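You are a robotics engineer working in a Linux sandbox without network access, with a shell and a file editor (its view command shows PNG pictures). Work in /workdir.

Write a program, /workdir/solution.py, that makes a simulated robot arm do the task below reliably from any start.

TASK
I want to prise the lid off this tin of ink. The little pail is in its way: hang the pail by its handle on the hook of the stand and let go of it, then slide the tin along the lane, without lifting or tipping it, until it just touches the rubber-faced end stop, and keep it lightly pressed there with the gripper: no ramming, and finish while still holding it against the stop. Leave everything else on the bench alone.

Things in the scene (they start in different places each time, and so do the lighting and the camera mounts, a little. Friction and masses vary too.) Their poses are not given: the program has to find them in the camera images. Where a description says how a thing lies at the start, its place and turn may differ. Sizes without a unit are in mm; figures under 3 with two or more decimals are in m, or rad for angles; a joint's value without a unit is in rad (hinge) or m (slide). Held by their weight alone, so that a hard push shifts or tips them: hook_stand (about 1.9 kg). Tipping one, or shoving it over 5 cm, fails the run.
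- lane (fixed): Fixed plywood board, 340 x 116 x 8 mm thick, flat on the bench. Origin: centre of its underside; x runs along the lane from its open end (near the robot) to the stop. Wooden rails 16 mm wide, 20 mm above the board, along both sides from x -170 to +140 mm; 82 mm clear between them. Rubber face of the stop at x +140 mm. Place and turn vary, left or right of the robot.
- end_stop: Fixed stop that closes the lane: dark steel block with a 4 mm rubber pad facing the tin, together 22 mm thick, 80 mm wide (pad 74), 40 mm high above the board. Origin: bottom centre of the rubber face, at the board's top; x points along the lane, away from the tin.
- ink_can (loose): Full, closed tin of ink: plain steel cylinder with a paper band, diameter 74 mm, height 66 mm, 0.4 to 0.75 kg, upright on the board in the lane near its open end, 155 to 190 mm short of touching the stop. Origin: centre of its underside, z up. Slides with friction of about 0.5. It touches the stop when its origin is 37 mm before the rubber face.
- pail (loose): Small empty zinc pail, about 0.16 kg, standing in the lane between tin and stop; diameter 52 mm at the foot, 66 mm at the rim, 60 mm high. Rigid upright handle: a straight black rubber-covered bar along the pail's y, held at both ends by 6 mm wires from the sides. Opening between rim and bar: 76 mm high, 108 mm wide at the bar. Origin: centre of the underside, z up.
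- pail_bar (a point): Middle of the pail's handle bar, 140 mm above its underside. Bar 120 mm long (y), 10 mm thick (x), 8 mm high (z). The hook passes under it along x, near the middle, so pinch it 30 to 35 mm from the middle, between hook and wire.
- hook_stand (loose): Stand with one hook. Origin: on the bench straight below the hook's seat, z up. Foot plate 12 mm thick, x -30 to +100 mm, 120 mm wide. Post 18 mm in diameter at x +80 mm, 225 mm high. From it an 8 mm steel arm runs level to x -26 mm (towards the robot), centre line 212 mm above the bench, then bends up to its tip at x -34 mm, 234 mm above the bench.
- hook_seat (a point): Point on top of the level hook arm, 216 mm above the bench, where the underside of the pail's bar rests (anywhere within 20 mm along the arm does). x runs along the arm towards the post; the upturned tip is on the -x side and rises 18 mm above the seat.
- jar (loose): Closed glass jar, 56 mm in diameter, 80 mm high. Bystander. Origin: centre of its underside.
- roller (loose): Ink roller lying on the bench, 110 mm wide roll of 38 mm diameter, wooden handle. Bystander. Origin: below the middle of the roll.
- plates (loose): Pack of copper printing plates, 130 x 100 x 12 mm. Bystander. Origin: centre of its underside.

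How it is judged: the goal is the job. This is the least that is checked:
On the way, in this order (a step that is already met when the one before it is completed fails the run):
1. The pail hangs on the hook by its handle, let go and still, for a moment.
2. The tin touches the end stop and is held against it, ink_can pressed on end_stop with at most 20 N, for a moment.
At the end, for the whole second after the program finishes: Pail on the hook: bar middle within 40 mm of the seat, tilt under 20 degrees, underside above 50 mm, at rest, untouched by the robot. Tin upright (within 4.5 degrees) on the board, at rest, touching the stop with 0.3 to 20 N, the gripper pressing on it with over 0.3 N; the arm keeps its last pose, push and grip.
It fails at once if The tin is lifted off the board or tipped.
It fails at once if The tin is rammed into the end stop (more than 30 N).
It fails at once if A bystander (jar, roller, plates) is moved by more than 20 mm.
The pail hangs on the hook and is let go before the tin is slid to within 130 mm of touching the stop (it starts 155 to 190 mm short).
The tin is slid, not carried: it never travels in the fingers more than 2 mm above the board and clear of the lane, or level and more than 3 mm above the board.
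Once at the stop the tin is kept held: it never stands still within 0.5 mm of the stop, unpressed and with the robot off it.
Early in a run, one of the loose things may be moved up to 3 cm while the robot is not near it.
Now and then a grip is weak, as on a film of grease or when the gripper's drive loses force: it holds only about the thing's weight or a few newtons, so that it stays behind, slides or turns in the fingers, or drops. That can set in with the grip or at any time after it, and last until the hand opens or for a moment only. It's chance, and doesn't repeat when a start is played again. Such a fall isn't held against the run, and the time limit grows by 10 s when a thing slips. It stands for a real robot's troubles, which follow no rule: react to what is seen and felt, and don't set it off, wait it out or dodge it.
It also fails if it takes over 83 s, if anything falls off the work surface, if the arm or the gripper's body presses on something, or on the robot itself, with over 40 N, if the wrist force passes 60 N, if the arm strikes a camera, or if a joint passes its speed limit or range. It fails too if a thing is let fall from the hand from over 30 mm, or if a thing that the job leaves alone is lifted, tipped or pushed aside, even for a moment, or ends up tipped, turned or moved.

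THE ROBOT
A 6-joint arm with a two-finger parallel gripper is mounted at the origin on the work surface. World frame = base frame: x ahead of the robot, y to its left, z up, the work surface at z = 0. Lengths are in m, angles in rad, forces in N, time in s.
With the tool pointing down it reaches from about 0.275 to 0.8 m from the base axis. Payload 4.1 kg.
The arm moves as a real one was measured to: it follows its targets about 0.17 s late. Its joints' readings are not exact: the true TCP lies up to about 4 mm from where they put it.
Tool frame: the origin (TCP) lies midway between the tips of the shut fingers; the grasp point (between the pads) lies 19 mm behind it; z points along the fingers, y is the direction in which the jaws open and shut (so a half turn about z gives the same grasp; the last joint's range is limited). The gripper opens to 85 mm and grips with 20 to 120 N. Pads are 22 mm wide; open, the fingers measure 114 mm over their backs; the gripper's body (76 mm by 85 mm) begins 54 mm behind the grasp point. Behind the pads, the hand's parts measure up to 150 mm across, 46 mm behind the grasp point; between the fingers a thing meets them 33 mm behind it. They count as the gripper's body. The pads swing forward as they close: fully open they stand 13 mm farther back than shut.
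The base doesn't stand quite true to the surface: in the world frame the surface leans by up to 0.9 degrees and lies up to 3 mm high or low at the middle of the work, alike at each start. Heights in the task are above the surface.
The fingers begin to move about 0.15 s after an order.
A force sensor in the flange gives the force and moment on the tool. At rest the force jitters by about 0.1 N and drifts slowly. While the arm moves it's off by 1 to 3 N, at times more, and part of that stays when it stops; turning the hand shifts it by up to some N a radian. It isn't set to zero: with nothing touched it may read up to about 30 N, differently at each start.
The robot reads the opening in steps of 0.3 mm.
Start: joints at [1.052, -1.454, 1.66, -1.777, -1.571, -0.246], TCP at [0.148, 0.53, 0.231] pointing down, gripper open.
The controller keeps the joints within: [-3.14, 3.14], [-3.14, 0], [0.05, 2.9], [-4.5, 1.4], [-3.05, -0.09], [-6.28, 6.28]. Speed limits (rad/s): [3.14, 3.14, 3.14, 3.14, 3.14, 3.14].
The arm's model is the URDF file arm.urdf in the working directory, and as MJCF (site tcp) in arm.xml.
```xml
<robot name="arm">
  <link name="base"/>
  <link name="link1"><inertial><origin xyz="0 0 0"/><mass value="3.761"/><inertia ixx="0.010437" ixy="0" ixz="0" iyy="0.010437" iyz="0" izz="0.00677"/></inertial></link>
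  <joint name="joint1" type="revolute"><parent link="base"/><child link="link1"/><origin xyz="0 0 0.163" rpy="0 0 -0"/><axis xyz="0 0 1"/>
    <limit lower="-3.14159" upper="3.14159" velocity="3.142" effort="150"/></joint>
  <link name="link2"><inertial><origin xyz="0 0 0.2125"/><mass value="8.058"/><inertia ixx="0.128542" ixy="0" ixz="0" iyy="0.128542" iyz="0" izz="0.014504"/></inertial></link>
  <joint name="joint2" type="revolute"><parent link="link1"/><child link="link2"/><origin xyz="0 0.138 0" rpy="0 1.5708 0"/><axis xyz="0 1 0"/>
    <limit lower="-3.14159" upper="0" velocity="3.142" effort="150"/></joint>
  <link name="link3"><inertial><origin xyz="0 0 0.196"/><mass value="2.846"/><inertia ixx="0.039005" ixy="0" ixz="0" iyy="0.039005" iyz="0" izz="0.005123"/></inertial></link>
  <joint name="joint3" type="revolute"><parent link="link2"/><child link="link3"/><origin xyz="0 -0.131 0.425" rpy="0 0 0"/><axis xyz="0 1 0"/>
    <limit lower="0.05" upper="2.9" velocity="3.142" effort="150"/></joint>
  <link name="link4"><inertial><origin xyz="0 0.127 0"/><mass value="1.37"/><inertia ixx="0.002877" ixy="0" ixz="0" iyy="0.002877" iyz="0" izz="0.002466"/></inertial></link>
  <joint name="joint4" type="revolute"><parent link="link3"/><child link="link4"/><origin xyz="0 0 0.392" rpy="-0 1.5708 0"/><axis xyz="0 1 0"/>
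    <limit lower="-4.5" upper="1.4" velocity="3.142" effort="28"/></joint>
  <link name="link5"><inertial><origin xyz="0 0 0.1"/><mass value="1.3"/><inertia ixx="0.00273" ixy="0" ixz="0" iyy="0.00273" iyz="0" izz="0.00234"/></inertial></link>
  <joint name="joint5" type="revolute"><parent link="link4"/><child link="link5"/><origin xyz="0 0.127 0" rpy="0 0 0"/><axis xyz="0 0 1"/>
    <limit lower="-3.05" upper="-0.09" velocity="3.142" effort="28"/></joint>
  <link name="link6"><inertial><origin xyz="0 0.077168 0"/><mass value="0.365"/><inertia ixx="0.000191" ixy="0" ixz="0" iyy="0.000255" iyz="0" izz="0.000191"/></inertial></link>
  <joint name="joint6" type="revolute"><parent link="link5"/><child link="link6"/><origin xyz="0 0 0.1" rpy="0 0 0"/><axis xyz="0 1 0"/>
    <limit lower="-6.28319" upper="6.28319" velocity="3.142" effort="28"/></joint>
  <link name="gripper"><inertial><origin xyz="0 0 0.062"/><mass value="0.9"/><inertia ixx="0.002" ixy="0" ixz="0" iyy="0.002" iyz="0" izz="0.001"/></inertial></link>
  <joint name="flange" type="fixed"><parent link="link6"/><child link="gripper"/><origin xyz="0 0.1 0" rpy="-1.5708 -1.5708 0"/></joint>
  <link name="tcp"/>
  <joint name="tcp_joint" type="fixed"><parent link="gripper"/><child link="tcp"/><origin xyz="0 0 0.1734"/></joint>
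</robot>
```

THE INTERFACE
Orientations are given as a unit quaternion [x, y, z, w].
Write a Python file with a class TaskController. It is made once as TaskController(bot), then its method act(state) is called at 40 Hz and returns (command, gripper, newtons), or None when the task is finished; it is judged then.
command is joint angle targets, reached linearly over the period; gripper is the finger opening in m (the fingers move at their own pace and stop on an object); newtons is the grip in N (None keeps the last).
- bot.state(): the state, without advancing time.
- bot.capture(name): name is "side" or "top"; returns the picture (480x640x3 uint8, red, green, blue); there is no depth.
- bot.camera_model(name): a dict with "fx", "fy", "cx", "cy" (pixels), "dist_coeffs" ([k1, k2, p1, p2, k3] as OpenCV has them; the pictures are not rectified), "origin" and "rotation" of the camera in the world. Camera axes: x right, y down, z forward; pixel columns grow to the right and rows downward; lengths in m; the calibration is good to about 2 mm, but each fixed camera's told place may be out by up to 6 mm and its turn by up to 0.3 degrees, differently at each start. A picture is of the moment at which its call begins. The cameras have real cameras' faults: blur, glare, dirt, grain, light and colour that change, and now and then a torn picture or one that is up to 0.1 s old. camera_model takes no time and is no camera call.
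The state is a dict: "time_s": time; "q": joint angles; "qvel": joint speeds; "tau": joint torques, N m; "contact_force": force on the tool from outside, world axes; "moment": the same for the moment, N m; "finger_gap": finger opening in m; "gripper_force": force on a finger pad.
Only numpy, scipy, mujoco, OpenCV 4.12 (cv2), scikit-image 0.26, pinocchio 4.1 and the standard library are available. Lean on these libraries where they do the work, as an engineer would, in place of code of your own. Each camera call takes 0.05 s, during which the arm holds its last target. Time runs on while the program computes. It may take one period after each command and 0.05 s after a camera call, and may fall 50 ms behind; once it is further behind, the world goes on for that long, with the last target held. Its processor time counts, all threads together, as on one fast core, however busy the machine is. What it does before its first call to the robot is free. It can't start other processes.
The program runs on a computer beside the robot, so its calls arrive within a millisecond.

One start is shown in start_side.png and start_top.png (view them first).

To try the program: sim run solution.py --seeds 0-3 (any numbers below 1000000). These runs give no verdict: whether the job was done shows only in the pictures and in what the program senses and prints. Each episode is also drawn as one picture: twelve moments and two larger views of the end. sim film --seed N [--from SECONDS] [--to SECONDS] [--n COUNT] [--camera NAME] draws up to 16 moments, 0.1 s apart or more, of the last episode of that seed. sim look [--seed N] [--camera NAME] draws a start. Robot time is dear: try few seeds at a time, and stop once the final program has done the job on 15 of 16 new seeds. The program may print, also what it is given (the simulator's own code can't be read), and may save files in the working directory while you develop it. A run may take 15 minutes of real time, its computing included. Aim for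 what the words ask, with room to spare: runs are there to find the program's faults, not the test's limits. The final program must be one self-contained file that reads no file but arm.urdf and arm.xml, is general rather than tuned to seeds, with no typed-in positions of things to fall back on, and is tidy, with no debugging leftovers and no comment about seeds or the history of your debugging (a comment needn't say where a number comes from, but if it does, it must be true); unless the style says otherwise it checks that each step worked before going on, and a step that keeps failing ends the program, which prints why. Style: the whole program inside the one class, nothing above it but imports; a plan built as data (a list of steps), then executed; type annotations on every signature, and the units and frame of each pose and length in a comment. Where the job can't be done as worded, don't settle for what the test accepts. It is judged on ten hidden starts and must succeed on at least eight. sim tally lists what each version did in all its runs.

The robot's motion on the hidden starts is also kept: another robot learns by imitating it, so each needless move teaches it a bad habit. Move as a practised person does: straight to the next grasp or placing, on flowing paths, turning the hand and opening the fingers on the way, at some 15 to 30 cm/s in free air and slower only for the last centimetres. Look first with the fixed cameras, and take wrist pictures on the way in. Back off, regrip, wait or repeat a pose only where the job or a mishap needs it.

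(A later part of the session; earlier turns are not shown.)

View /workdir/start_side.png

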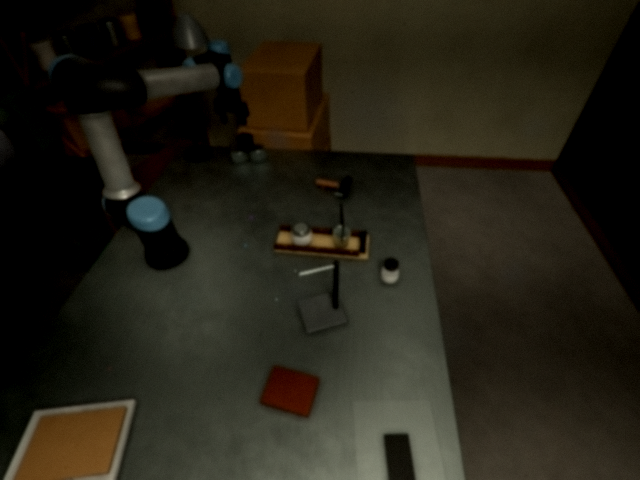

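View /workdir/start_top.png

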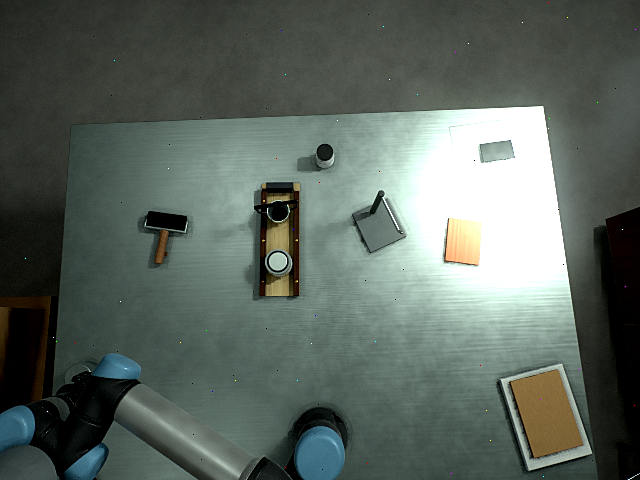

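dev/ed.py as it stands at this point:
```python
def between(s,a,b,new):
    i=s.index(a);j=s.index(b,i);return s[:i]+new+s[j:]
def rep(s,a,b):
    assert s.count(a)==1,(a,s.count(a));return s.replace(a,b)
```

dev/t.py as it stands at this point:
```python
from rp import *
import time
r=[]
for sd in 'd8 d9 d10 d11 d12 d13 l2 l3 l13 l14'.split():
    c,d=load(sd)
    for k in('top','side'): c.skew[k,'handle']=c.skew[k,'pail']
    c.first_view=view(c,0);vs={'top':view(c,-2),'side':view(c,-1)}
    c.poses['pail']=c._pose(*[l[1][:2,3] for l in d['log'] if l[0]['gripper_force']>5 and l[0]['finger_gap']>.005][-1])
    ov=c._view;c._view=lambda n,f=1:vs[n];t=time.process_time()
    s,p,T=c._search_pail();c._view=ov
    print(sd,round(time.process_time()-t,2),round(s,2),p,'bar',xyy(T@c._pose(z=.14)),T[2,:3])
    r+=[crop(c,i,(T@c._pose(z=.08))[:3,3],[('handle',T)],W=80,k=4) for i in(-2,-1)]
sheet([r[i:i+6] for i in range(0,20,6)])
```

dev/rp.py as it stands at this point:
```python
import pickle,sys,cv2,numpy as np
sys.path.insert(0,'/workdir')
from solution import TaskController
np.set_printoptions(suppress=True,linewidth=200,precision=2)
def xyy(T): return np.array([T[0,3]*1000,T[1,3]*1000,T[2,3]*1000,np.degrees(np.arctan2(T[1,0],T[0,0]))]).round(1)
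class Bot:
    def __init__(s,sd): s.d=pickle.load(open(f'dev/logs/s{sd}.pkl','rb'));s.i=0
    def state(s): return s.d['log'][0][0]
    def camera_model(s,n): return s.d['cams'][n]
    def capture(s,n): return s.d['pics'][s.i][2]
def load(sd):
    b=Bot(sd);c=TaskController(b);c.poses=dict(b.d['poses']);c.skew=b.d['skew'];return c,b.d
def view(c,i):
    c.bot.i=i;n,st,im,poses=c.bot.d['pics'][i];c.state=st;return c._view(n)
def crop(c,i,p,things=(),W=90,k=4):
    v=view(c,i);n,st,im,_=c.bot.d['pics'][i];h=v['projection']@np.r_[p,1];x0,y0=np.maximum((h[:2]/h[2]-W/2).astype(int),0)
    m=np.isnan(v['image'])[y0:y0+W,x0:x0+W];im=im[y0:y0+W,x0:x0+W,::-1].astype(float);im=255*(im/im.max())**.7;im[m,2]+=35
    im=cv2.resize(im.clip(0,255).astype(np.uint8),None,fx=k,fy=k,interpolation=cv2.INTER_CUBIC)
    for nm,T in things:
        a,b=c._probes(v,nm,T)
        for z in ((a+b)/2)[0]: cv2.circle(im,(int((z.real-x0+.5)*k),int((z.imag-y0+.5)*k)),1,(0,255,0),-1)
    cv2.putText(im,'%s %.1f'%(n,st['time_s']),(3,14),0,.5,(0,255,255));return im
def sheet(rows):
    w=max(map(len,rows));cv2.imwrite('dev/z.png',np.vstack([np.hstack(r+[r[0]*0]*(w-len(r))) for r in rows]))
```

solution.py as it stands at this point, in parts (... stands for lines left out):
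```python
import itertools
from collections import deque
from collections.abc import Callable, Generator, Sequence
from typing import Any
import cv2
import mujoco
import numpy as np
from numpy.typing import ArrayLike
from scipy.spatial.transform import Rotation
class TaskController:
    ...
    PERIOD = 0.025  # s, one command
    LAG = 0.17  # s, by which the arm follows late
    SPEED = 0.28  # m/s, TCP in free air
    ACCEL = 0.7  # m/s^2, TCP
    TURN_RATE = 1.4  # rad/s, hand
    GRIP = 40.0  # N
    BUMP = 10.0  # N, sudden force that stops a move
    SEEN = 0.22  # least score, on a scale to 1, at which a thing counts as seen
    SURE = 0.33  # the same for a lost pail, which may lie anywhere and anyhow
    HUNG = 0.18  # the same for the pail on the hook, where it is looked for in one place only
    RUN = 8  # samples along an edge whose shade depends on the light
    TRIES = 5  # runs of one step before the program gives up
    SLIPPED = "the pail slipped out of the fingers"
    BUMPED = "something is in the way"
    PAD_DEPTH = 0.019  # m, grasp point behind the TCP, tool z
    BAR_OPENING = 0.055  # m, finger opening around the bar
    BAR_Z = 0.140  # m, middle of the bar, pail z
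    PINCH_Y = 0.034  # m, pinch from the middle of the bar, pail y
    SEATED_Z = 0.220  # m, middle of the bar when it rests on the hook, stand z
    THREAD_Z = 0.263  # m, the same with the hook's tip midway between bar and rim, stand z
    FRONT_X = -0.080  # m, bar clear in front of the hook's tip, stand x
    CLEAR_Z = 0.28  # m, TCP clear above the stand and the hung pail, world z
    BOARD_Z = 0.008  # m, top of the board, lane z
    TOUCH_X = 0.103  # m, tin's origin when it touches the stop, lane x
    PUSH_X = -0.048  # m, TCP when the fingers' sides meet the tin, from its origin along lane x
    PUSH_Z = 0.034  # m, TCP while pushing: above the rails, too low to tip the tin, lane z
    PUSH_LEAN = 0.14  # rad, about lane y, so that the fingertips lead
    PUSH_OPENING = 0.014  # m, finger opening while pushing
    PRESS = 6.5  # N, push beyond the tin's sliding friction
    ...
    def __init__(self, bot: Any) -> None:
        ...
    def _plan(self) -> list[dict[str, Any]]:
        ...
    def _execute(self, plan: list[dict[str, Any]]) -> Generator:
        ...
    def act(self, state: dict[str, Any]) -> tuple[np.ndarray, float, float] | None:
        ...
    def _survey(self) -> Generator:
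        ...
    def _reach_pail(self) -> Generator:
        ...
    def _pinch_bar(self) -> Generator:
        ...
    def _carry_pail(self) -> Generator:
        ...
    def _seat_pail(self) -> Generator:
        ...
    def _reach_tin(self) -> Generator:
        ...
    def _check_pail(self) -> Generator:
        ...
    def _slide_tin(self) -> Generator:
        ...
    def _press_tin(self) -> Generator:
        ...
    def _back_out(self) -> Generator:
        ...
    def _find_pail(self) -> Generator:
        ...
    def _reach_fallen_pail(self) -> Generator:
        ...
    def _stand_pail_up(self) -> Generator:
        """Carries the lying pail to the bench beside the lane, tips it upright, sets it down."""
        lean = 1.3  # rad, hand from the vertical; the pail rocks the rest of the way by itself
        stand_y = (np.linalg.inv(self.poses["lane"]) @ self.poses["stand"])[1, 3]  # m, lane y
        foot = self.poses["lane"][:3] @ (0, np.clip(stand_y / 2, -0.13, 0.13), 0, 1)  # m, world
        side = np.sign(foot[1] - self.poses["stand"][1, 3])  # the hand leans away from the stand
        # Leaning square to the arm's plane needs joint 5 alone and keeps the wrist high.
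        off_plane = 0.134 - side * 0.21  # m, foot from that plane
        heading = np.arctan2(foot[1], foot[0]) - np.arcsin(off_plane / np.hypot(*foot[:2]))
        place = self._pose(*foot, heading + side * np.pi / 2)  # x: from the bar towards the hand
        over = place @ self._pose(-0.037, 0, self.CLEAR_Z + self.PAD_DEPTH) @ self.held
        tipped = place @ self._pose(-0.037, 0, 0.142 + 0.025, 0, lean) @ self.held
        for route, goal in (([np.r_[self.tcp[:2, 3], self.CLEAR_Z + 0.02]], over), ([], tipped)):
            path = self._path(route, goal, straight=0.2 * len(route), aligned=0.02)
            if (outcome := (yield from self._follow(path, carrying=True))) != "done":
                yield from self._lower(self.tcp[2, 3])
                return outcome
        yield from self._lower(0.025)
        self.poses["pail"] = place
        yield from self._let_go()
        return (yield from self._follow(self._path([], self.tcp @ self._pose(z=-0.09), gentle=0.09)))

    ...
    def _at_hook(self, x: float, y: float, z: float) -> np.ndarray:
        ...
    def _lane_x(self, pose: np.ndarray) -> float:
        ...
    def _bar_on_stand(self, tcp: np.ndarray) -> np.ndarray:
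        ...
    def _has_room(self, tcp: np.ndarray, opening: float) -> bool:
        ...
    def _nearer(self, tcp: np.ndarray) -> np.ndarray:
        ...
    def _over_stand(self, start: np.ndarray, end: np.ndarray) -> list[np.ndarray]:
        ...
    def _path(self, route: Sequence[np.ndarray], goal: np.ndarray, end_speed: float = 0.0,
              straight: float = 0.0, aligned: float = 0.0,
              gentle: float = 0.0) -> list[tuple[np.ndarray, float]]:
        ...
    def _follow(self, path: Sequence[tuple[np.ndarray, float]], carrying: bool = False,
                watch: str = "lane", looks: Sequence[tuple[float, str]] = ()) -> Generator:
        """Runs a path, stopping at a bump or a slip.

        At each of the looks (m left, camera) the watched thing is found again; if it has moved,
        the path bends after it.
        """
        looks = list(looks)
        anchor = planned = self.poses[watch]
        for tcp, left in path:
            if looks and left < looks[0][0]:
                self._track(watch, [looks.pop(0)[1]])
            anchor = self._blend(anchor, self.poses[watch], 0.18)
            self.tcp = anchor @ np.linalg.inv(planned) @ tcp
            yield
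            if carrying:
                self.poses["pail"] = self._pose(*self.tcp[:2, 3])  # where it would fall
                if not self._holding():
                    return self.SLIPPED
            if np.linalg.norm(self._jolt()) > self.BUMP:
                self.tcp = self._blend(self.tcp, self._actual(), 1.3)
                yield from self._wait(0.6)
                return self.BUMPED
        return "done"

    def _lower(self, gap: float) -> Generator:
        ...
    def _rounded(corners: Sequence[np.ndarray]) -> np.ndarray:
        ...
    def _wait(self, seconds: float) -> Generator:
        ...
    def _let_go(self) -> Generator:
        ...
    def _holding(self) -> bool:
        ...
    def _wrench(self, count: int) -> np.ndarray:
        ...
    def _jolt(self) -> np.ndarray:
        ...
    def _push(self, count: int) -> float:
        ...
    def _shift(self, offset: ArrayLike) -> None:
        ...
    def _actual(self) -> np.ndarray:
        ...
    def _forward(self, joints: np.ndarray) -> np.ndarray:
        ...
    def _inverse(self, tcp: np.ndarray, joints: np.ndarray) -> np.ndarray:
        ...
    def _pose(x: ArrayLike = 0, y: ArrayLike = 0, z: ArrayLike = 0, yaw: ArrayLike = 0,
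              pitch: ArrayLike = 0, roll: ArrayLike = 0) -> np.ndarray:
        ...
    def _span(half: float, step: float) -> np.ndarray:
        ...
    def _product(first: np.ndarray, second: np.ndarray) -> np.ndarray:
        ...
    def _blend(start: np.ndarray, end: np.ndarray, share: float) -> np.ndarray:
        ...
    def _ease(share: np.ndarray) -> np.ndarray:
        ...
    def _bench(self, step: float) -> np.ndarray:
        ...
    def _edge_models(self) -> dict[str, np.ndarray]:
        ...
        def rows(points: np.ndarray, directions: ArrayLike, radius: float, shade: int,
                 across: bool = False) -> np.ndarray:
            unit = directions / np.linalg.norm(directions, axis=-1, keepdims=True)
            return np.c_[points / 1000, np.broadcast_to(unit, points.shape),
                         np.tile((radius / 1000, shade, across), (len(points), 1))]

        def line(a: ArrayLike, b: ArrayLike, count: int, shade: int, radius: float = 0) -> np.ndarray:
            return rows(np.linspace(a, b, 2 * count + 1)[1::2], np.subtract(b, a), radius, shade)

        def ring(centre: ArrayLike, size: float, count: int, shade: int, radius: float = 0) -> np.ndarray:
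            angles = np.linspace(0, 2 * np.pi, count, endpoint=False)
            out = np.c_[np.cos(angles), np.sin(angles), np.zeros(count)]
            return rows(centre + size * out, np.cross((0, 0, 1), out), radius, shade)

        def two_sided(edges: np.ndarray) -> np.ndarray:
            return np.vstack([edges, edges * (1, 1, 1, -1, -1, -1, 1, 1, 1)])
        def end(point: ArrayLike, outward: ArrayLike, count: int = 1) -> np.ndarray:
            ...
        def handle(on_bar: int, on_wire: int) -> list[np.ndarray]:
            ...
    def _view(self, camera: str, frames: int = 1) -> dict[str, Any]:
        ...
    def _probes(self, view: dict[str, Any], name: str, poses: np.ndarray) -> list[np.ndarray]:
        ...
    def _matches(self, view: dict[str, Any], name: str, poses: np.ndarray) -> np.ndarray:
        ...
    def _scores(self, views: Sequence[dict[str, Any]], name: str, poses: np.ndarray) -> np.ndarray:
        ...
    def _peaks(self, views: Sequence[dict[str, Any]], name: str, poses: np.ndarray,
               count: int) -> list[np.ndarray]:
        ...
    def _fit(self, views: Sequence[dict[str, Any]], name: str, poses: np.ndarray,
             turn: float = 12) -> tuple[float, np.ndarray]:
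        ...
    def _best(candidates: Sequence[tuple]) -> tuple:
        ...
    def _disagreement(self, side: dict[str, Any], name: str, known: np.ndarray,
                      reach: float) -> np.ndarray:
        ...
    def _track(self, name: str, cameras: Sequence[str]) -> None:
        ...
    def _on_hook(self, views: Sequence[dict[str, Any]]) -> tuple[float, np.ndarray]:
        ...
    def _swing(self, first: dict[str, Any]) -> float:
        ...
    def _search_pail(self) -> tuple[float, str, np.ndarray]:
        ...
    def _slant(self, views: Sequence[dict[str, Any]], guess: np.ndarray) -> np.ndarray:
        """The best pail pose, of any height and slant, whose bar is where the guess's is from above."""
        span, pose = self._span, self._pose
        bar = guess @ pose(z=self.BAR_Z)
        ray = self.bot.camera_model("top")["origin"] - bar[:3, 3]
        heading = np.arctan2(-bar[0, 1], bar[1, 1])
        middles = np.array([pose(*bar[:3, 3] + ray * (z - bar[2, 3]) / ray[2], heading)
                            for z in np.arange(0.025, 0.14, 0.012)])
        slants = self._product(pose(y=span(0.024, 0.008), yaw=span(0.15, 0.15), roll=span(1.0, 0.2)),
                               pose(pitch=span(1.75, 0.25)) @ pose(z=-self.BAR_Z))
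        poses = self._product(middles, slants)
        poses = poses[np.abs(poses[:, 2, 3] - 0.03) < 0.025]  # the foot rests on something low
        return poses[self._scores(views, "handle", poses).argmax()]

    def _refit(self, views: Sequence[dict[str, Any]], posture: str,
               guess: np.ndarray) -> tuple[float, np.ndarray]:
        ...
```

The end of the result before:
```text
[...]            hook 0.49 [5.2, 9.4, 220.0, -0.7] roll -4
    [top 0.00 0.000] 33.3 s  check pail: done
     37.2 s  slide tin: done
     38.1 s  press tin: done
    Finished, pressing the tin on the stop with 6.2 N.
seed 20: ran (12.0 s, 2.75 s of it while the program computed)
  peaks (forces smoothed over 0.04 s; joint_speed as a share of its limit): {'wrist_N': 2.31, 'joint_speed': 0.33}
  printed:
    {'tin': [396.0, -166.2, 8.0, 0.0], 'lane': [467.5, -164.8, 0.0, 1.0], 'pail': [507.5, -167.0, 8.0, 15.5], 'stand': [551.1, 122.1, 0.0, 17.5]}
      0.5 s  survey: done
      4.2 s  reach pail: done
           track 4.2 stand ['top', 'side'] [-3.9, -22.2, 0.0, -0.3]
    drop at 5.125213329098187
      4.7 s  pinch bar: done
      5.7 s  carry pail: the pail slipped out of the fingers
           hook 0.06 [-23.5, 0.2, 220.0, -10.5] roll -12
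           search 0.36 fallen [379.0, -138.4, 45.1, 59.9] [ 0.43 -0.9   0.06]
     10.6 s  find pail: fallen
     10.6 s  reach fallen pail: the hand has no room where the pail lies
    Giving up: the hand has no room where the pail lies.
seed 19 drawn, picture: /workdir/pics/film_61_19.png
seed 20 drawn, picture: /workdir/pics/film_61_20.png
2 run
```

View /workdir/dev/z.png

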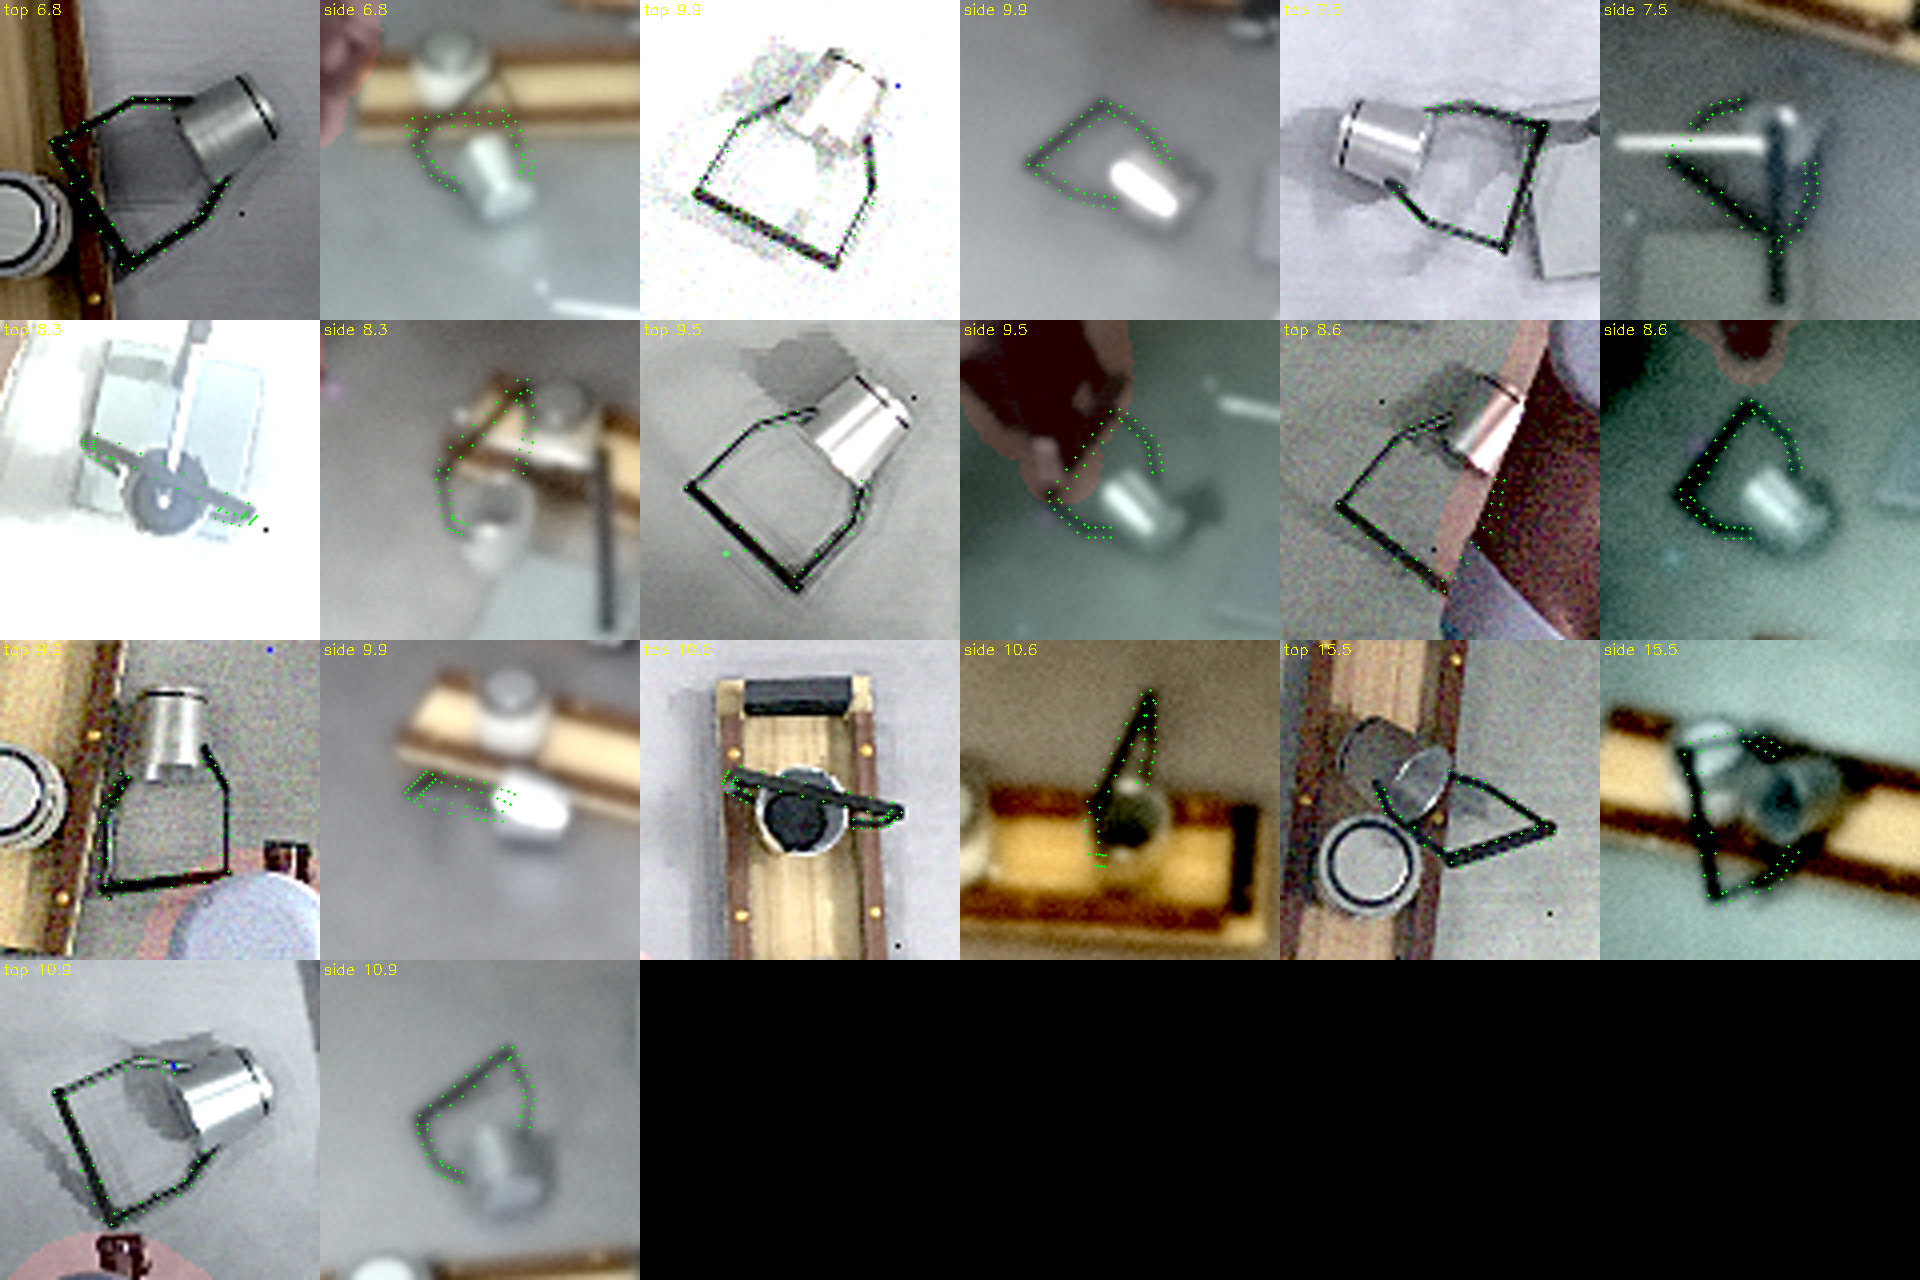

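```bash
cd /workdir; cat > dev/e7.py <<'E'
from ed import *
s=open('solution.py').read()
s=rep(s,'''        poses = poses[np.abs(poses[:, 2, 3] - 0.03) < 0.025]  # the foot rests on something low
''','''        foot_z = poses[:, 2, 3]
        bar_end_z = foot_z + self.BAR_Z * poses[:, 2, 2] - 0.06 * np.abs(poses[:, 2, 1])
        poses = poses[(np.abs(foot_z - 0.03) < 0.025) & (bar_end_z > -0.005)]  # can rest like that
''')
s=rep(s,'''self.poses["pail"] = self._pose(*self.tcp[:2, 3])  # where it would fall''','''self.poses["pail"] = self._actual() @ np.linalg.inv(self.held)''')
s=rep(s,'@ (0, np.clip(stand_y','@ (-0.02, np.clip(stand_y')
open('solution.py','w').write(s)
E
python dev/e7.py; OMP_NUM_THREADS=1 python dev/t.py; awk 'length>104{print FILENAME":"FNR": "length}' solution.py; sed -n 1,420p solution.py
```

```text
d8 2.59 0.44 fallen bar [ 383.3  263.3   14.  -179.6] [-0.94  0.29  0.2 ]
d9 2.51 0.48 fallen bar [470.5 163.6  42.9  -9.7] [ 0.99 -0.05  0.13]
d10 2.34 0.53 fallen bar [ 522.7 -186.8   30.3  173.6] [-0.88 -0.46  0.1 ]
d11 2.38 0.35 hanging bar [433.  -62.9 220.  -22.1] [0. 0. 1.]
d12 2.29 0.46 fallen bar [ 279.1  285.    39.  -126.8] [0.77 0.63 0.09]
d13 2.4 0.52 fallen bar [273.9 176.7  36.9  59.7] [-0.73 -0.67  0.13]
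l2 2.43 0.39 fallen bar [412.7 151.3  29.2  72.1] [ 0.83 -0.53  0.15]
l3 2.85 0.43 standing bar [ 525.8 -168.7  144.   -12.5] [0. 0. 1.]
l13 2.87 0.54 fallen bar [ 477.8 -211.3  103.   -20.6] [0.58 0.67 0.45]
l14 2.73 0.48 fallen bar [ 469.7  117.    37.4 -151.1] [0.78 0.62 0.04]
solution.py:328: 106
solution.py:332: 108
solution.py:342: 109
solution.py:349: 105
solution.py:639: 106
solution.py:659: 108
solution.py:690: 107
import itertools
from collections import deque
from collections.abc import Callable, Generator, Sequence
from typing import Any

import cv2
import mujoco
import numpy as np
from numpy.typing import ArrayLike
from scipy.spatial.transform import Rotation


class TaskController:
    """Hangs the pail on the hook, then pushes the tin to the end stop and holds it there.

    Units are m, rad, s and N unless a comment says otherwise. A pose is a 4x4 matrix, in the
    world (base) frame unless a comment names another. Things have the task's own frames.
    """

    PERIOD = 0.025  # s, one command
    LAG = 0.17  # s, by which the arm follows late
    SPEED = 0.28  # m/s, TCP in free air
    ACCEL = 0.7  # m/s^2, TCP
    TURN_RATE = 1.4  # rad/s, hand
    GRIP = 40.0  # N
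    BUMP = 10.0  # N, sudden force that stops a move
    SEEN = 0.22  # least score, on a scale to 1, at which a thing counts as seen
    SURE = 0.33  # the same for a lost pail, which may lie anywhere and anyhow
    HUNG = 0.18  # the same for the pail on the hook, where it is looked for in one place only
    RUN = 8  # samples along an edge whose shade depends on the light
    TRIES = 5  # runs of one step before the program gives up
    SLIPPED = "the pail slipped out of the fingers"
    BUMPED = "something is in the way"

    PAD_DEPTH = 0.019  # m, grasp point behind the TCP, tool z
    BAR_OPENING = 0.055  # m, finger opening around the bar
    BAR_Z = 0.140  # m, middle of the bar, pail z
    PINCH_Y = 0.034  # m, pinch from the middle of the bar, pail y
    SEATED_Z = 0.220  # m, middle of the bar when it rests on the hook, stand z
    THREAD_Z = 0.263  # m, the same with the hook's tip midway between bar and rim, stand z
    FRONT_X = -0.080  # m, bar clear in front of the hook's tip, stand x
    CLEAR_Z = 0.28  # m, TCP clear above the stand and the hung pail, world z
    BOARD_Z = 0.008  # m, top of the board, lane z
    TOUCH_X = 0.103  # m, tin's origin when it touches the stop, lane x
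    PUSH_X = -0.048  # m, TCP when the fingers' sides meet the tin, from its origin along lane x
    PUSH_Z = 0.034  # m, TCP while pushing: above the rails, too low to tip the tin, lane z
    PUSH_LEAN = 0.14  # rad, about lane y, so that the fingertips lead
    PUSH_OPENING = 0.014  # m, finger opening while pushing
    PRESS = 6.5  # N, push beyond the tin's sliding friction

    # ------------------------------------------------------------------ plan

    def __init__(self, bot: Any) -> None:
        cv2.setNumThreads(1)
        self.bot = bot
        self.arm = mujoco.MjModel.from_xml_path("arm.xml")
        self.arm_data = mujoco.MjData(self.arm)
        self.models = self._edge_models()
        self.poses: dict[str, np.ndarray] = {}  # each thing's latest pose
        self.skew: dict[tuple[str, str], np.ndarray] = {}  # by (camera, thing): shift as a pose
        self.first_view: dict[str, Any] = {}  # from the top, before anything is touched
        self.state = bot.state()
        self.joints = np.array(self.state["q"])  # rad, commanded
        self.tcp = self._forward(self.joints)  # commanded pose
        self.opening = float(self.state["finger_gap"])  # m, commanded
        self.held = np.eye(4)  # TCP pose in the pail's frame (if fallen: in the handle's)
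        self.wrenches: deque[np.ndarray] = deque(maxlen=20)  # N and N m, world axes
        self.unloaded = np.zeros(6)  # the same, read just before the fingers meet the tin
        self.friction = 0.0  # N, push that keeps the tin sliding
        self.run = self._execute(self._plan())

    def _plan(self) -> list[dict[str, Any]]:
        """The steps. Each returns an outcome; "next" names the step for it, "else" for any other."""
        return [
            {"name": "survey", "do": self._survey,
             "next": {"done": "reach pail"}, "else": "survey"},
            {"name": "reach pail", "do": self._reach_pail,
             "next": {"done": "pinch bar", self.BUMPED: "find pail"}, "else": "give up"},
            {"name": "pinch bar", "do": self._pinch_bar,
             "next": {"done": "carry pail", "the grip is weak": "pinch bar"}, "else": "find pail"},
            {"name": "carry pail", "do": self._carry_pail,
             "next": {"done": "seat pail", self.SLIPPED: "find pail"}, "else": "back out"},
            {"name": "seat pail", "do": self._seat_pail,
             "next": {"done": "reach tin", self.SLIPPED: "find pail"}, "else": "back out"},
            {"name": "reach tin", "do": self._reach_tin,
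             "next": {"done": "check pail"}, "else": "find pail"},
            {"name": "check pail", "do": self._check_pail,
             "next": {"done": "slide tin", "the pail keeps swinging": "give up"},
             "else": "find pail"},
            {"name": "slide tin", "do": self._slide_tin,
             "next": {"done": "press tin"}, "else": "give up"},
            {"name": "press tin", "do": self._press_tin,
             "next": {"done": "finish"}, "else": "press tin"},
            # Only after a mishap:
            {"name": "back out", "do": self._back_out,
             "next": {"done": "carry pail", self.SLIPPED: "find pail"}, "else": "give up"},
            {"name": "find pail", "do": self._find_pail,
             "next": {"standing": "reach pail", "fallen": "reach fallen pail", "hanging": "reach tin"},
             "else": "find pail"},
            {"name": "reach fallen pail", "do": self._reach_fallen_pail,
             "next": {"done": "pinch fallen bar", self.BUMPED: "find pail"}, "else": "give up"},
            {"name": "pinch fallen bar", "do": self._pinch_bar,
             "next": {"done": "stand pail up", "the grip is weak": "pinch fallen bar"},
             "else": "find pail"},
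            {"name": "stand pail up", "do": self._stand_pail_up, "next": {}, "else": "find pail"},
        ]

    def _execute(self, plan: list[dict[str, Any]]) -> Generator:
        """Runs the plan, yielding once for each command."""
        steps = {step["name"]: step for step in plan}
        tries = dict.fromkeys(steps, 0)
        name = plan[0]["name"]
        while name != "finish":
            step = steps[name]
            tries[name] += 1
            outcome = yield from step["do"]()
            print(f"{self.state['time_s']:5.1f} s  {name}: {outcome}")
            name = step["next"].get(outcome, step["else"])
            if name == "give up":
                print(f"Giving up: {outcome}.")
                return
            if tries.get(name) == self.TRIES:
                print(f"Giving up: '{name}' was tried {self.TRIES} times, with the outcomes above.")
                return
        print(f"Finished, pressing the tin on the stop with {self._push(8) - self.friction:.1f} N.")

    def act(self, state: dict[str, Any]) -> tuple[np.ndarray, float, float] | None:
        """Joint targets (rad), finger opening (m) and grip (N), or None at the end."""
        self.state = state
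        self.wrenches.append(np.r_[state["contact_force"], state["moment"]])
        try:
            next(self.run)
        except StopIteration:
            return None
        self.joints = self._inverse(self.tcp, self.joints)
        return self.joints, self.opening, self.GRIP

    # ------------------------------------------------------------------ steps

    def _survey(self) -> Generator:
        """Finds lane, tin, pail and stand anywhere in the arm's reach."""
        top, side = self._view("top", 3), self._view("side", 3)
        span, pose = self._span, self._pose
        self.first_view, self.skew = top, {}
        lanes = []
        for tin in self._peaks([top], "tin", self._bench(0.004) @ pose(z=self.BOARD_Z), 3):
            tin_score, tin = self._fit([top], "tin", tin, turn=0)
            around = self._product(tin @ pose(z=-self.BOARD_Z, yaw=span(1.2, 0.04)),
                                   pose(0.07 + span(0.055, 0.005)))
            score, lane = self._fit([top], "lane", around, turn=5)
            lanes.append((min(score, tin_score), lane, tin))
        lane_score, lane, self.poses["tin"] = self._best(lanes)
        self.poses["lane"] = self._fit([top], "screws", lane @ pose(y=span(0.004, 0.001)), turn=4)[1]
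        lane_shift = self._disagreement(side, "lane", np.zeros(3), 0.036)
        for name in self.models:
            self.skew["side", name] = pose(*lane_shift)

        in_lane = pose(0.04 + span(0.08, 0.004), span(0.016, 0.004), self.BOARD_Z, span(1.5, 0.08))
        pail_score, self.poses["pail"] = self._fit([top, side], "pail", self.poses["lane"] @ in_lane)
        about_post = pose(span(0.004, 0.004), span(0.008, 0.004), yaw=span(1.2, 0.05)) @ pose(-0.08)
        stand_score, stand = self._best([self._fit([top, side], "stand", post @ about_post) for post
                                         in self._peaks([top, side], "post", self._bench(0.007), 5)])
        self.poses["stand"] = self._fit([top], "stand", stand)[1]
        stand_shift = self._disagreement(side, "stand", lane_shift, 0.012)
        self.skew["side", "stand"] = pose(*stand_shift)

        # The truth lies between the cameras; the side one looks along y and counts less there.
        middle = (lane_shift + stand_shift) / 2 * (0.5, 0.25, 0)  # m, world
        for name in self.models:
            self.skew["top", name] = pose(*-middle)
            self.skew["side", name] = pose(*-middle) @ self.skew["side", name]
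        self.poses = {name: pose(*middle) @ found for name, found in self.poses.items()}
        yield
        scores = {"lane with the tin": lane_score, "pail": pail_score, "stand": stand_score}
        unseen = [name for name, score in scores.items() if score < self.SEEN]
        return f"cannot see the {', '.join(unseen)}" if unseen else "done"

    def _reach_pail(self) -> Generator:
        """Brings the open fingers round the bar, beside its middle, looking again on the way."""
        if self.poses["pail"][:3, 0] @ self.poses["stand"][:3, 0] < 0:
            self.poses["pail"] = self.poses["pail"] @ self._pose(yaw=np.pi)
        pinch = self._pose(0, self.PINCH_Y, self.BAR_Z - self.PAD_DEPTH, np.pi / 2, 0, np.pi)
        goal = self._nearer(self.poses["pail"] @ pinch)
        if not self._has_room(goal, self.BAR_OPENING):
            return "the hand has no room where the pail stands"
        self.held = np.linalg.inv(self.poses["pail"]) @ goal
        self.opening = self.BAR_OPENING
        above = goal[:3, 3] + (0, 0, 0.09)
        path = self._path([*self._over_stand(self.tcp[:3, 3], above), above], goal,
                          aligned=0.07, gentle=0.03)
        return (yield from self._follow(path, watch="pail", looks=[(0.30, "top"), (0.10, "side")]))

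    def _pinch_bar(self) -> Generator:
        """Shuts the fingers on the bar, and meanwhile looks whether the stand has moved."""
        yield from self._let_go()
        self.opening = 0.0
        yield
        self._track("stand", ["top", "side"])
        gaps: deque[float] = deque(maxlen=4)  # m
        for _ in self._wait(2.0):
            yield
            gaps.append(self.state["finger_gap"])
            if len(gaps) == gaps.maxlen and max(gaps) < 0.02 and np.ptp(gaps) < 0.0005:
                break
        if not self._holding():
            return "the fingers missed the bar"
        return "done" if self.state["gripper_force"] > self.GRIP / 4 else "the grip is weak"

    def _carry_pail(self) -> Generator:
        """Lifts the pail and threads its handle over the hook's tip, looking again on the way."""
        front = self._at_hook(self.FRONT_X, 0, self.THREAD_Z)[:3, 3]
        route = [np.r_[self.tcp[:2, 3], front[2]], front, self._at_hook(0, 0, self.THREAD_Z)[:3, 3]]
        x, y, _ = self._bar_on_stand(self.tcp)
        if x > self.FRONT_X:  # go round the tip, not across the hook
            route.insert(1, self._at_hook(self.FRONT_X, np.sign(y) * 0.09, self.THREAD_Z)[:3, 3])
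        path = self._path(route, self._at_hook(0, 0, self.SEATED_Z + 0.022), end_speed=0.04,
                          straight=0.04, aligned=0.13, gentle=0.03)
        return (yield from self._follow(path, carrying=True, watch="stand", looks=[(0.18, "side")]))

    def _seat_pail(self) -> Generator:
        """Lowers the bar until the hook takes the pail's weight."""
        if (yield from self._lower(self._bar_on_stand(self.tcp)[2] - self.SEATED_Z)):
            return "done"
        if not self._holding():
            return self.SLIPPED
        # A slack grip lets the bar ride up the pads unfelt, so the side camera decides.
        return "done" if self._on_hook([self._view("side")])[0] > self.HUNG else "no hook under the bar"

    def _reach_tin(self) -> Generator:
        """Lets go of the pail, rises clear of it and goes down behind the tin."""
        self.opening = self.BAR_OPENING
        yield
        self._track("tin", ["top", "side"])
        yield from self._let_go()
        behind_x = self._lane_x(self.poses["tin"]) + self.PUSH_X - 0.024  # m, lane x
        goal = self._nearer(self.poses["lane"]
                            @ self._pose(behind_x, 0, self.PUSH_Z, 0, -self.PUSH_LEAN, np.pi))
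        up = np.r_[self.tcp[:2, 3], self.CLEAR_Z]
        above = goal[:3, 3] + (0, 0, 0.11)
        path = self._path([up, *self._over_stand(up, above), above], goal,
                          straight=0.06, aligned=0.08, gentle=0.02)
        outcome = yield from self._follow(path[:len(path) // 2])
        if outcome != "done":
            return outcome
        self.opening = self.PUSH_OPENING
        return (yield from self._follow(path[len(path) // 2:]))

    def _check_pail(self) -> Generator:
        """Sees that the pail hangs still before the tin is touched, and waits if it swings."""
        views = [self._view("side"), self._view("top")]
        score, self.poses["pail"] = self._on_hook(views)
        if score < self.HUNG:
            return "the pail is not seen on the hook"
        hidden = np.isnan(self._matches(views[1], "pail", self.poses["pail"])).mean() > 0.5
        view = views[0 if hidden else 1]
        unrest = 0  # calm looks still owed
        for _ in range(60):
            unrest = min(unrest + 1, 3) if self._swing(view) > 0.025 else unrest - 1
            if unrest <= 0:
                return "done"
            yield
            view = self._view(view["camera"])
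        return "the pail keeps swinging"

    def _slide_tin(self) -> Generator:
        """Meets the tin, slides it along the lane and creeps until the stop is felt.

        Where the tin is first felt tells the cameras' error along the lane, and so where to slow.
        """
        along, across = self.poses["lane"][:3, :2].T
        meet_x = self._lane_x(self.poses["tin"]) + self.PUSH_X  # m, TCP, lane x
        stop_x = self.TOUCH_X + self.PUSH_X  # m, TCP, lane x
        speed = 0.0  # m/s
        while True:
            speed = min(0.04, speed + self.ACCEL * self.PERIOD)
            self._shift(along * speed * self.PERIOD)
            yield
            error = self._lane_x(self._actual()) - meet_x
            if error < -0.015:
                self.unloaded = self._wrench(6)
            elif (self._wrench(1) - self.unloaded)[3:] @ across > 0.2 or error > 0.02:  # N m; m
                break
        stop_x += error if abs(error) < 0.012 else -0.015  # in doubt, slow down early

        pushes = []  # N, while the tin slides freely
        while (left := stop_x - self._lane_x(self.tcp)) > -0.035:
            braking = np.sqrt(0.5 * max(left - 0.007, 0))
            speed = max(min(0.12, braking, speed + 0.3 * self.PERIOD), 0.006)
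            self._shift(along * speed * self.PERIOD)
            yield
            pushes.append(self._push(1))
            self.friction = float(np.median(pushes[-24:]))
            if self._push(1) - self.friction > (2.5 if left < 0.007 else 10.0):
                self._shift(along * (self._lane_x(self._actual()) - self._lane_x(self.tcp) + 0.0002))
                return "done" if left < 0.02 else "the tin is stuck short of the stop"
        return "the stop was not felt"

    def _press_tin(self) -> Generator:
        """Settles the push at a light force and checks that it stays there."""
        along = self.poses["lane"][:3, 0]
        steady = 0.0  # s
        for _ in self._wait(8.0):
            lacking = self.friction + self.PRESS - self._push(2)  # N
            steady = steady + self.PERIOD if abs(lacking) < 1.5 else 0.0
            if steady > 0.4:
                return "done"
            if steady == 0.0:
                self._shift(along * np.clip(0.0004 * lacking, -0.004, 0.004) * self.PERIOD)
            yield
        return "the push does not settle"

    # ------------------------------------------------------------------ steps after a mishap

    def _back_out(self) -> Generator:
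        """Draws the pail back from the stand and finds the stand again."""
        y = self._bar_on_stand(self.tcp)[1]
        path = self._path([], self._at_hook(self.FRONT_X - 0.04, y, self.THREAD_Z))
        outcome = yield from self._follow(path, carrying=True)
        yield from self._wait(2 * self.LAG)
        self._track("stand", ["top", "side"])
        return outcome

    def _find_pail(self) -> Generator:
        """Clears the cameras' view, a little and then wholly, and finds how the pail came to rest."""
        yield from self._let_go()
        bearing = np.arctan2(self.poses["pail"][1, 3], self.poses["pail"][0, 3])
        for radius, angle, needed in ((0.33, bearing, self.SURE),
                                      (0.45, min(bearing + 1.1, 1.3), 0.85 * self.SURE)):  # m, rad, score
            goal = self._pose(radius * np.cos(angle), radius * np.sin(angle), self.CLEAR_Z)
            upright = Rotation.align_vectors([(0, 0, -1)], [self.tcp[:3, 2]])[0]
            goal[:3, :3] = upright.as_matrix() @ self.tcp[:3, :3]
            yield from self._follow(self._path([np.r_[self.tcp[:2, 3], self.CLEAR_Z]], goal, straight=0.06))
            yield from self._wait(self.LAG)
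            self._track("stand", ["top", "side"])
            score, posture, self.poses["pail"] = self._search_pail()
            if score < needed:
                continue
            self._track("tin", ["top"])
            for _ in range(0 if posture == "hanging" else 12):  # until it stops rolling or rocking
                yield from self._wait(0.25)
                before = self.poses["pail"]
                self.poses["pail"] = self._refit([self._view("top"), self._view("side")], posture, before)[1]
                if np.linalg.norm((self.poses["pail"] - before)[:2] @ (0, 0, self.BAR_Z, 1)) < 0.003:
                    break
            return posture
        return "cannot see the pail"

    def _reach_fallen_pail(self) -> Generator:
        """Brings the open fingers down round a lying pail's bar, as near its middle as there is room."""
        bar = self.poses["pail"] @ self._pose(z=self.BAR_Z)
        # The handle's frame: at the bar's middle, x towards the pail's foot, y level.
        angles = np.arctan2(-bar[1, 2], -bar[0, 2]), np.arcsin(bar[2, 2])
        pinch = self._pose(z=-self.PAD_DEPTH, yaw=np.pi / 2, roll=np.pi)
        offsets = np.array([0, 0.02, -0.02, 0.036, -0.036])  # m, pail y
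        offsets = offsets[np.abs(offsets - 0.02 * bar[2, 1]).argsort()]  # a steep bar: higher up
        for opening, offset in itertools.product((self.BAR_OPENING, 0.03), offsets):
            goal = self._nearer(self._pose(*bar[:3] @ (0, offset, 0, 1), *angles) @ pinch)
            goal[2, 3] = max(goal[2, 3], 0.018)  # fingertips over the bench
            if (np.abs(np.linalg.inv(self.poses["lane"]) @ goal)[:2, 3] < (0.21, 0.10)).all():
                goal[2, 3] = max(goal[2, 3], self.PUSH_Z - 0.004)  # fingertips over the rails
            if self._has_room(goal, opening):
                break
        else:
            return "the hand has no room where the pail lies"
        self.held = np.linalg.inv(self._pose(*bar[:3, 3], *angles)) @ goal
        self.opening = opening
        above = goal[:3, 3] - 0.14 * goal[:3, 2]
        path = self._path([*self._over_stand(self.tcp[:3, 3], above), above], goal,
                          aligned=0.10, gentle=0.07)
        return (yield from self._follow(path))

    def _stand_pail_up(self) -> Generator:
        """Carries the lying pail to the bench beside the lane, tips it upright, sets it down."""
        lean = 1.3  # rad, hand from the vertical; the pail rocks the rest of the way by itself
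        stand_y = (np.linalg.inv(self.poses["lane"]) @ self.poses["stand"])[1, 3]  # m, lane y
        foot = self.poses["lane"][:3] @ (-0.02, np.clip(stand_y / 2, -0.13, 0.13), 0, 1)  # m, world
        side = np.sign(foot[1] - self.poses["stand"][1, 3])  # the hand leans away from the stand
        # Leaning square to the arm's plane needs joint 5 alone and keeps the wrist high.
        off_plane = 0.134 - side * 0.21  # m, foot from that plane
        heading = np.arctan2(foot[1], foot[0]) - np.arcsin(off_plane / np.hypot(*foot[:2]))
        place = self._pose(*foot, heading + side * np.pi / 2)  # x: from the bar towards the hand
        over = place @ self._pose(-0.037, 0, self.CLEAR_Z + self.PAD_DEPTH) @ self.held
        tipped = place @ self._pose(-0.037, 0, 0.142 + 0.025, 0, lean) @ self.held
        for route, goal in (([np.r_[self.tcp[:2, 3], self.CLEAR_Z + 0.02]], over), ([], tipped)):
            path = self._path(route, goal, straight=0.2 * len(route), aligned=0.02)
            if (outcome := (yield from self._follow(path, carrying=True))) != "done":
                yield from self._lower(self.tcp[2, 3])
                return outcome
        yield from self._lower(0.025)
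        self.poses["pail"] = place
        yield from self._let_go()
        return (yield from self._follow(self._path([], self.tcp @ self._pose(z=-0.09), gentle=0.09)))

    # ------------------------------------------------------------------ task geometry

    def _at_hook(self, x: float, y: float, z: float) -> np.ndarray:
        """TCP pose that holds the pail upright with its bar's middle at x, y, z (stand frame)."""
        return self.poses["stand"] @ self._pose(x, y, z - self.BAR_Z) @ self.held

    def _lane_x(self, pose: np.ndarray) -> float:
        """How far along the lane a pose lies (m, lane x)."""
        return (np.linalg.inv(self.poses["lane"]) @ pose)[0, 3]

    def _bar_on_stand(self, tcp: np.ndarray) -> np.ndarray:
        """Middle of the held bar (m, stand frame) at a TCP pose."""
        pail = np.linalg.inv(self.poses["stand"]) @ tcp @ np.linalg.inv(self.held)
        return pail[:3] @ (0, 0, self.BAR_Z, 1)

    def _has_room(self, tcp: np.ndarray, opening: float) -> bool:
        """Whether a TCP pose is within reach and clear of stand and tin at a finger opening (m)."""
        hook = (self.poses["stand"] @ self._pose(np.linspace(-0.034, 0.08, 8)))[:, :2, 3]
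        from_hook = np.abs((hook - tcp[:2, 3]) @ tcp[:2, :2])  # m, tool x and y
        from_tin = np.abs((self.poses["tin"] - tcp)[:2, 3] @ tcp[:2, :2])  # m, tool x and y
        fingers_to_tin = np.linalg.norm(np.maximum(from_tin - (0.013, 0.015 + opening / 2), 0))
        return (0.275 < np.hypot(*tcp[:2, 3]) < 0.8
                and (from_hook > (0.055, 0.08)).any(axis=1).all()
                and (tcp[2, 3] > 0.09 or fingers_to_tin > 0.037))

    def _nearer(self, tcp: np.ndarray) -> np.ndarray:
        """A TCP pose or its twin half a turn about tool z, whichever needs less turning."""
```

```bash
cd /workdir; cat > dev/e8.py <<'E'
from ed import *
s=open('solution.py').read()
s=rep(s,'Callable, ','')
s=rep(s,'''        for radius, angle, needed in ((0.33, bearing, self.SURE),
                                      (0.45, min(bearing + 1.1, 1.3), 0.85 * self.SURE)):  # m, rad, score
''','''        # Where the TCP waits (m from the base axis, rad about it), and the score needed from there.
        lookouts = [(0.33, bearing, self.SURE), (0.45, min(bearing + 1.1, 1.3), 0.85 * self.SURE)]
        for radius, angle, needed in lookouts:
''')
s=rep(s,'''            yield from self._follow(self._path([np.r_[self.tcp[:2, 3], self.CLEAR_Z]], goal, straight=0.06))
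''','''            up = np.r_[self.tcp[:2, 3], self.CLEAR_Z]  # m, world
            yield from self._follow(self._path([up], goal, straight=0.06))
''')
s=rep(s,'''                before = self.poses["pail"]
                self.poses["pail"] = self._refit([self._view("top"), self._view("side")], posture, before)[1]
''','''                before, views = self.poses["pail"], [self._view("top"), self._view("side")]
                self.poses["pail"] = self._refit(views, posture, before)[1]
''')
s=rep(s,'''Brings the open fingers down round a lying pail's bar, as near its middle as there is room.''','''Brings the open fingers round a fallen pail's bar, where there is room for them.''')
s=rep(s,'''        over = place @ self._pose(-0.037, 0, self.CLEAR_Z + self.PAD_DEPTH) @ self.held
        tipped = place @ self._pose(-0.037, 0, 0.142 + 0.025, 0, lean) @ self.held
''','''        bar_x, bar_z = -0.037, 0.142  # m, place frame: the bar as the leaning pail touches down
        over = place @ self._pose(bar_x, 0, self.CLEAR_Z + self.PAD_DEPTH) @ self.held
        tipped = place @ self._pose(bar_x, 0, bar_z + 0.025, 0, lean) @ self.held
''')
for a,c in [('np.pi / 2, 0, np.pi)\n        goal',None),('above = goal[:3, 3] + (0, 0, 0.09)','m, world'),('above = goal[:3, 3] + (0, 0, 0.11)','m, world'),('above = goal[:3, 3] - 0.14 * goal[:3, 2]','m, world'),('front = self._at_hook(self.FRONT_X, 0, self.THREAD_Z)[:3, 3]','m, world'),('x, y, _ = self._bar_on_stand(self.tcp)','m, stand frame'),('y = self._bar_on_stand(self.tcp)[1]','m, stand y'),('yaw=np.pi / 2, roll=np.pi)','TCP in that frame'),('error = self._lane_x(self._actual()) - meet_x','m, lane x')]:
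    if c: s=rep(s,a+'\n',a+'  # '+c+'\n')
s=rep(s,'self.CLEAR_Z]\n        above','self.CLEAR_Z]  # m, world\n        above')
s=rep(s,'        pinch = self._pose(0, self.PINCH_Y',"        # TCP pose in the pail's frame: pointing down, jaws across the bar.\n        pinch = self._pose(0, self.PINCH_Y")
s=rep(s,'        in_lane = ',"        # Poses to try (m, rad): the pail's in the lane's frame, the stand's about its post.\n        in_lane = ")
s=rep(s,'def ring(centre: ArrayLike, size: float, count: int, shade: int, radius','def ring(centre: ArrayLike, size: float, count: int, shade: int,\n                 radius')
open('solution.py','w').write(s)
E
python dev/e8.py; cat > dev/t2.py <<'E'
from rp import *
for sd in (17,23,22,11):
    c,d=load(sd);L=d['log'];R=c.poses['lane'][:3,:3];F=np.array([l[0]['contact_force'] for l in L])@R;t=np.array([l[0]['time_s'] for l in L])
    for i in range(30,len(L)-8):
        j=np.linalg.norm(F[i-8:i+8]-F[i-20],axis=1)
        if j[8]>5.5 and j.argmax()==8: print(sd,round(t[i],2),F[i]-F[i-20],round(c._lane_x(L[i][2]),4))
E
python dev/t2.py; sim run solution.py --seeds 100-103
```

```text
17 15.7 [-7.08 -0.85  4.51] 0.0603
23 14.98 [-5.33 -0.81  4.05] 0.0576
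22 15.51 [-5.13  1.    3.66] 0.0585
11 7.73 [-0.94  1.24  5.46] -0.017
11 14.41 [-6.96 -0.77  4.75] 0.0567
seed 100: ran (17.72 s, 0.15 s of it while the program computed)
  peaks (forces smoothed over 0.04 s; joint_speed as a share of its limit): {'wrist_N': 9.55, 'joint_speed': 0.29}
  printed:
      0.5 s  survey: done
      3.0 s  reach pail: done
      3.5 s  pinch bar: done
      6.6 s  carry pail: done
      8.0 s  seat pail: done
     11.4 s  reach tin: done
     11.4 s  check pail: done
     15.5 s  slide tin: done
     16.4 s  press tin: done
    Finished, pressing the tin on the stop with 6.0 N.
seed 101: ran (18.42 s, 0.17 s of it while the program computed)
  peaks (forces smoothed over 0.04 s; joint_speed as a share of its limit): {'wrist_N': 12.07, 'joint_speed': 0.27}
  printed:
      0.5 s  survey: done
      4.4 s  reach pail: done
      5.0 s  pinch bar: done
      7.8 s  carry pail: done
      8.7 s  seat pail: done
     12.1 s  reach tin: done
     12.1 s  check pail: done
     16.2 s  slide tin: done
     17.1 s  press tin: done
    Finished, pressing the tin on the stop with 6.2 N.
seed 102: ran (17.45 s, 0.15 s of it while the program computed)
  peaks (forces smoothed over 0.04 s; joint_speed as a share of its limit): {'wrist_N': 12.77, 'joint_speed': 0.5}
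  printed:
      0.5 s  survey: done
      3.4 s  reach pail: done
      3.9 s  pinch bar: done
      6.5 s  carry pail: done
      8.0 s  seat pail: done
     11.1 s  reach tin: done
     11.1 s  check pail: done
     15.3 s  slide tin: done
     16.1 s  press tin: done
    Finished, pressing the tin on the stop with 6.2 N.
seed 103: ran (17.25 s, 0.17 s of it while the program computed)
  peaks (forces smoothed over 0.04 s; joint_speed as a share of its limit): {'wrist_N': 8.82, 'joint_speed': 0.33}
  printed:
      0.5 s  survey: done
      4.2 s  reach pail: done
      4.8 s  pinch bar: done
      7.3 s  carry pail: done
      8.5 s  seat pail: done
     11.2 s  reach tin: done
     11.2 s  check pail: done
     15.1 s  slide tin: done
     15.9 s  press tin: done
    Finished, pressing the tin on the stop with 5.8 N.
seed 100 drawn, picture: /workdir/pics/film_65_100.png
seed 101 drawn, picture: /workdir/pics/film_65_101.png
seed 102 drawn, picture: /workdir/pics/film_65_102.png
seed 103 drawn, picture: /workdir/pics/film_65_103.png
4 run
```

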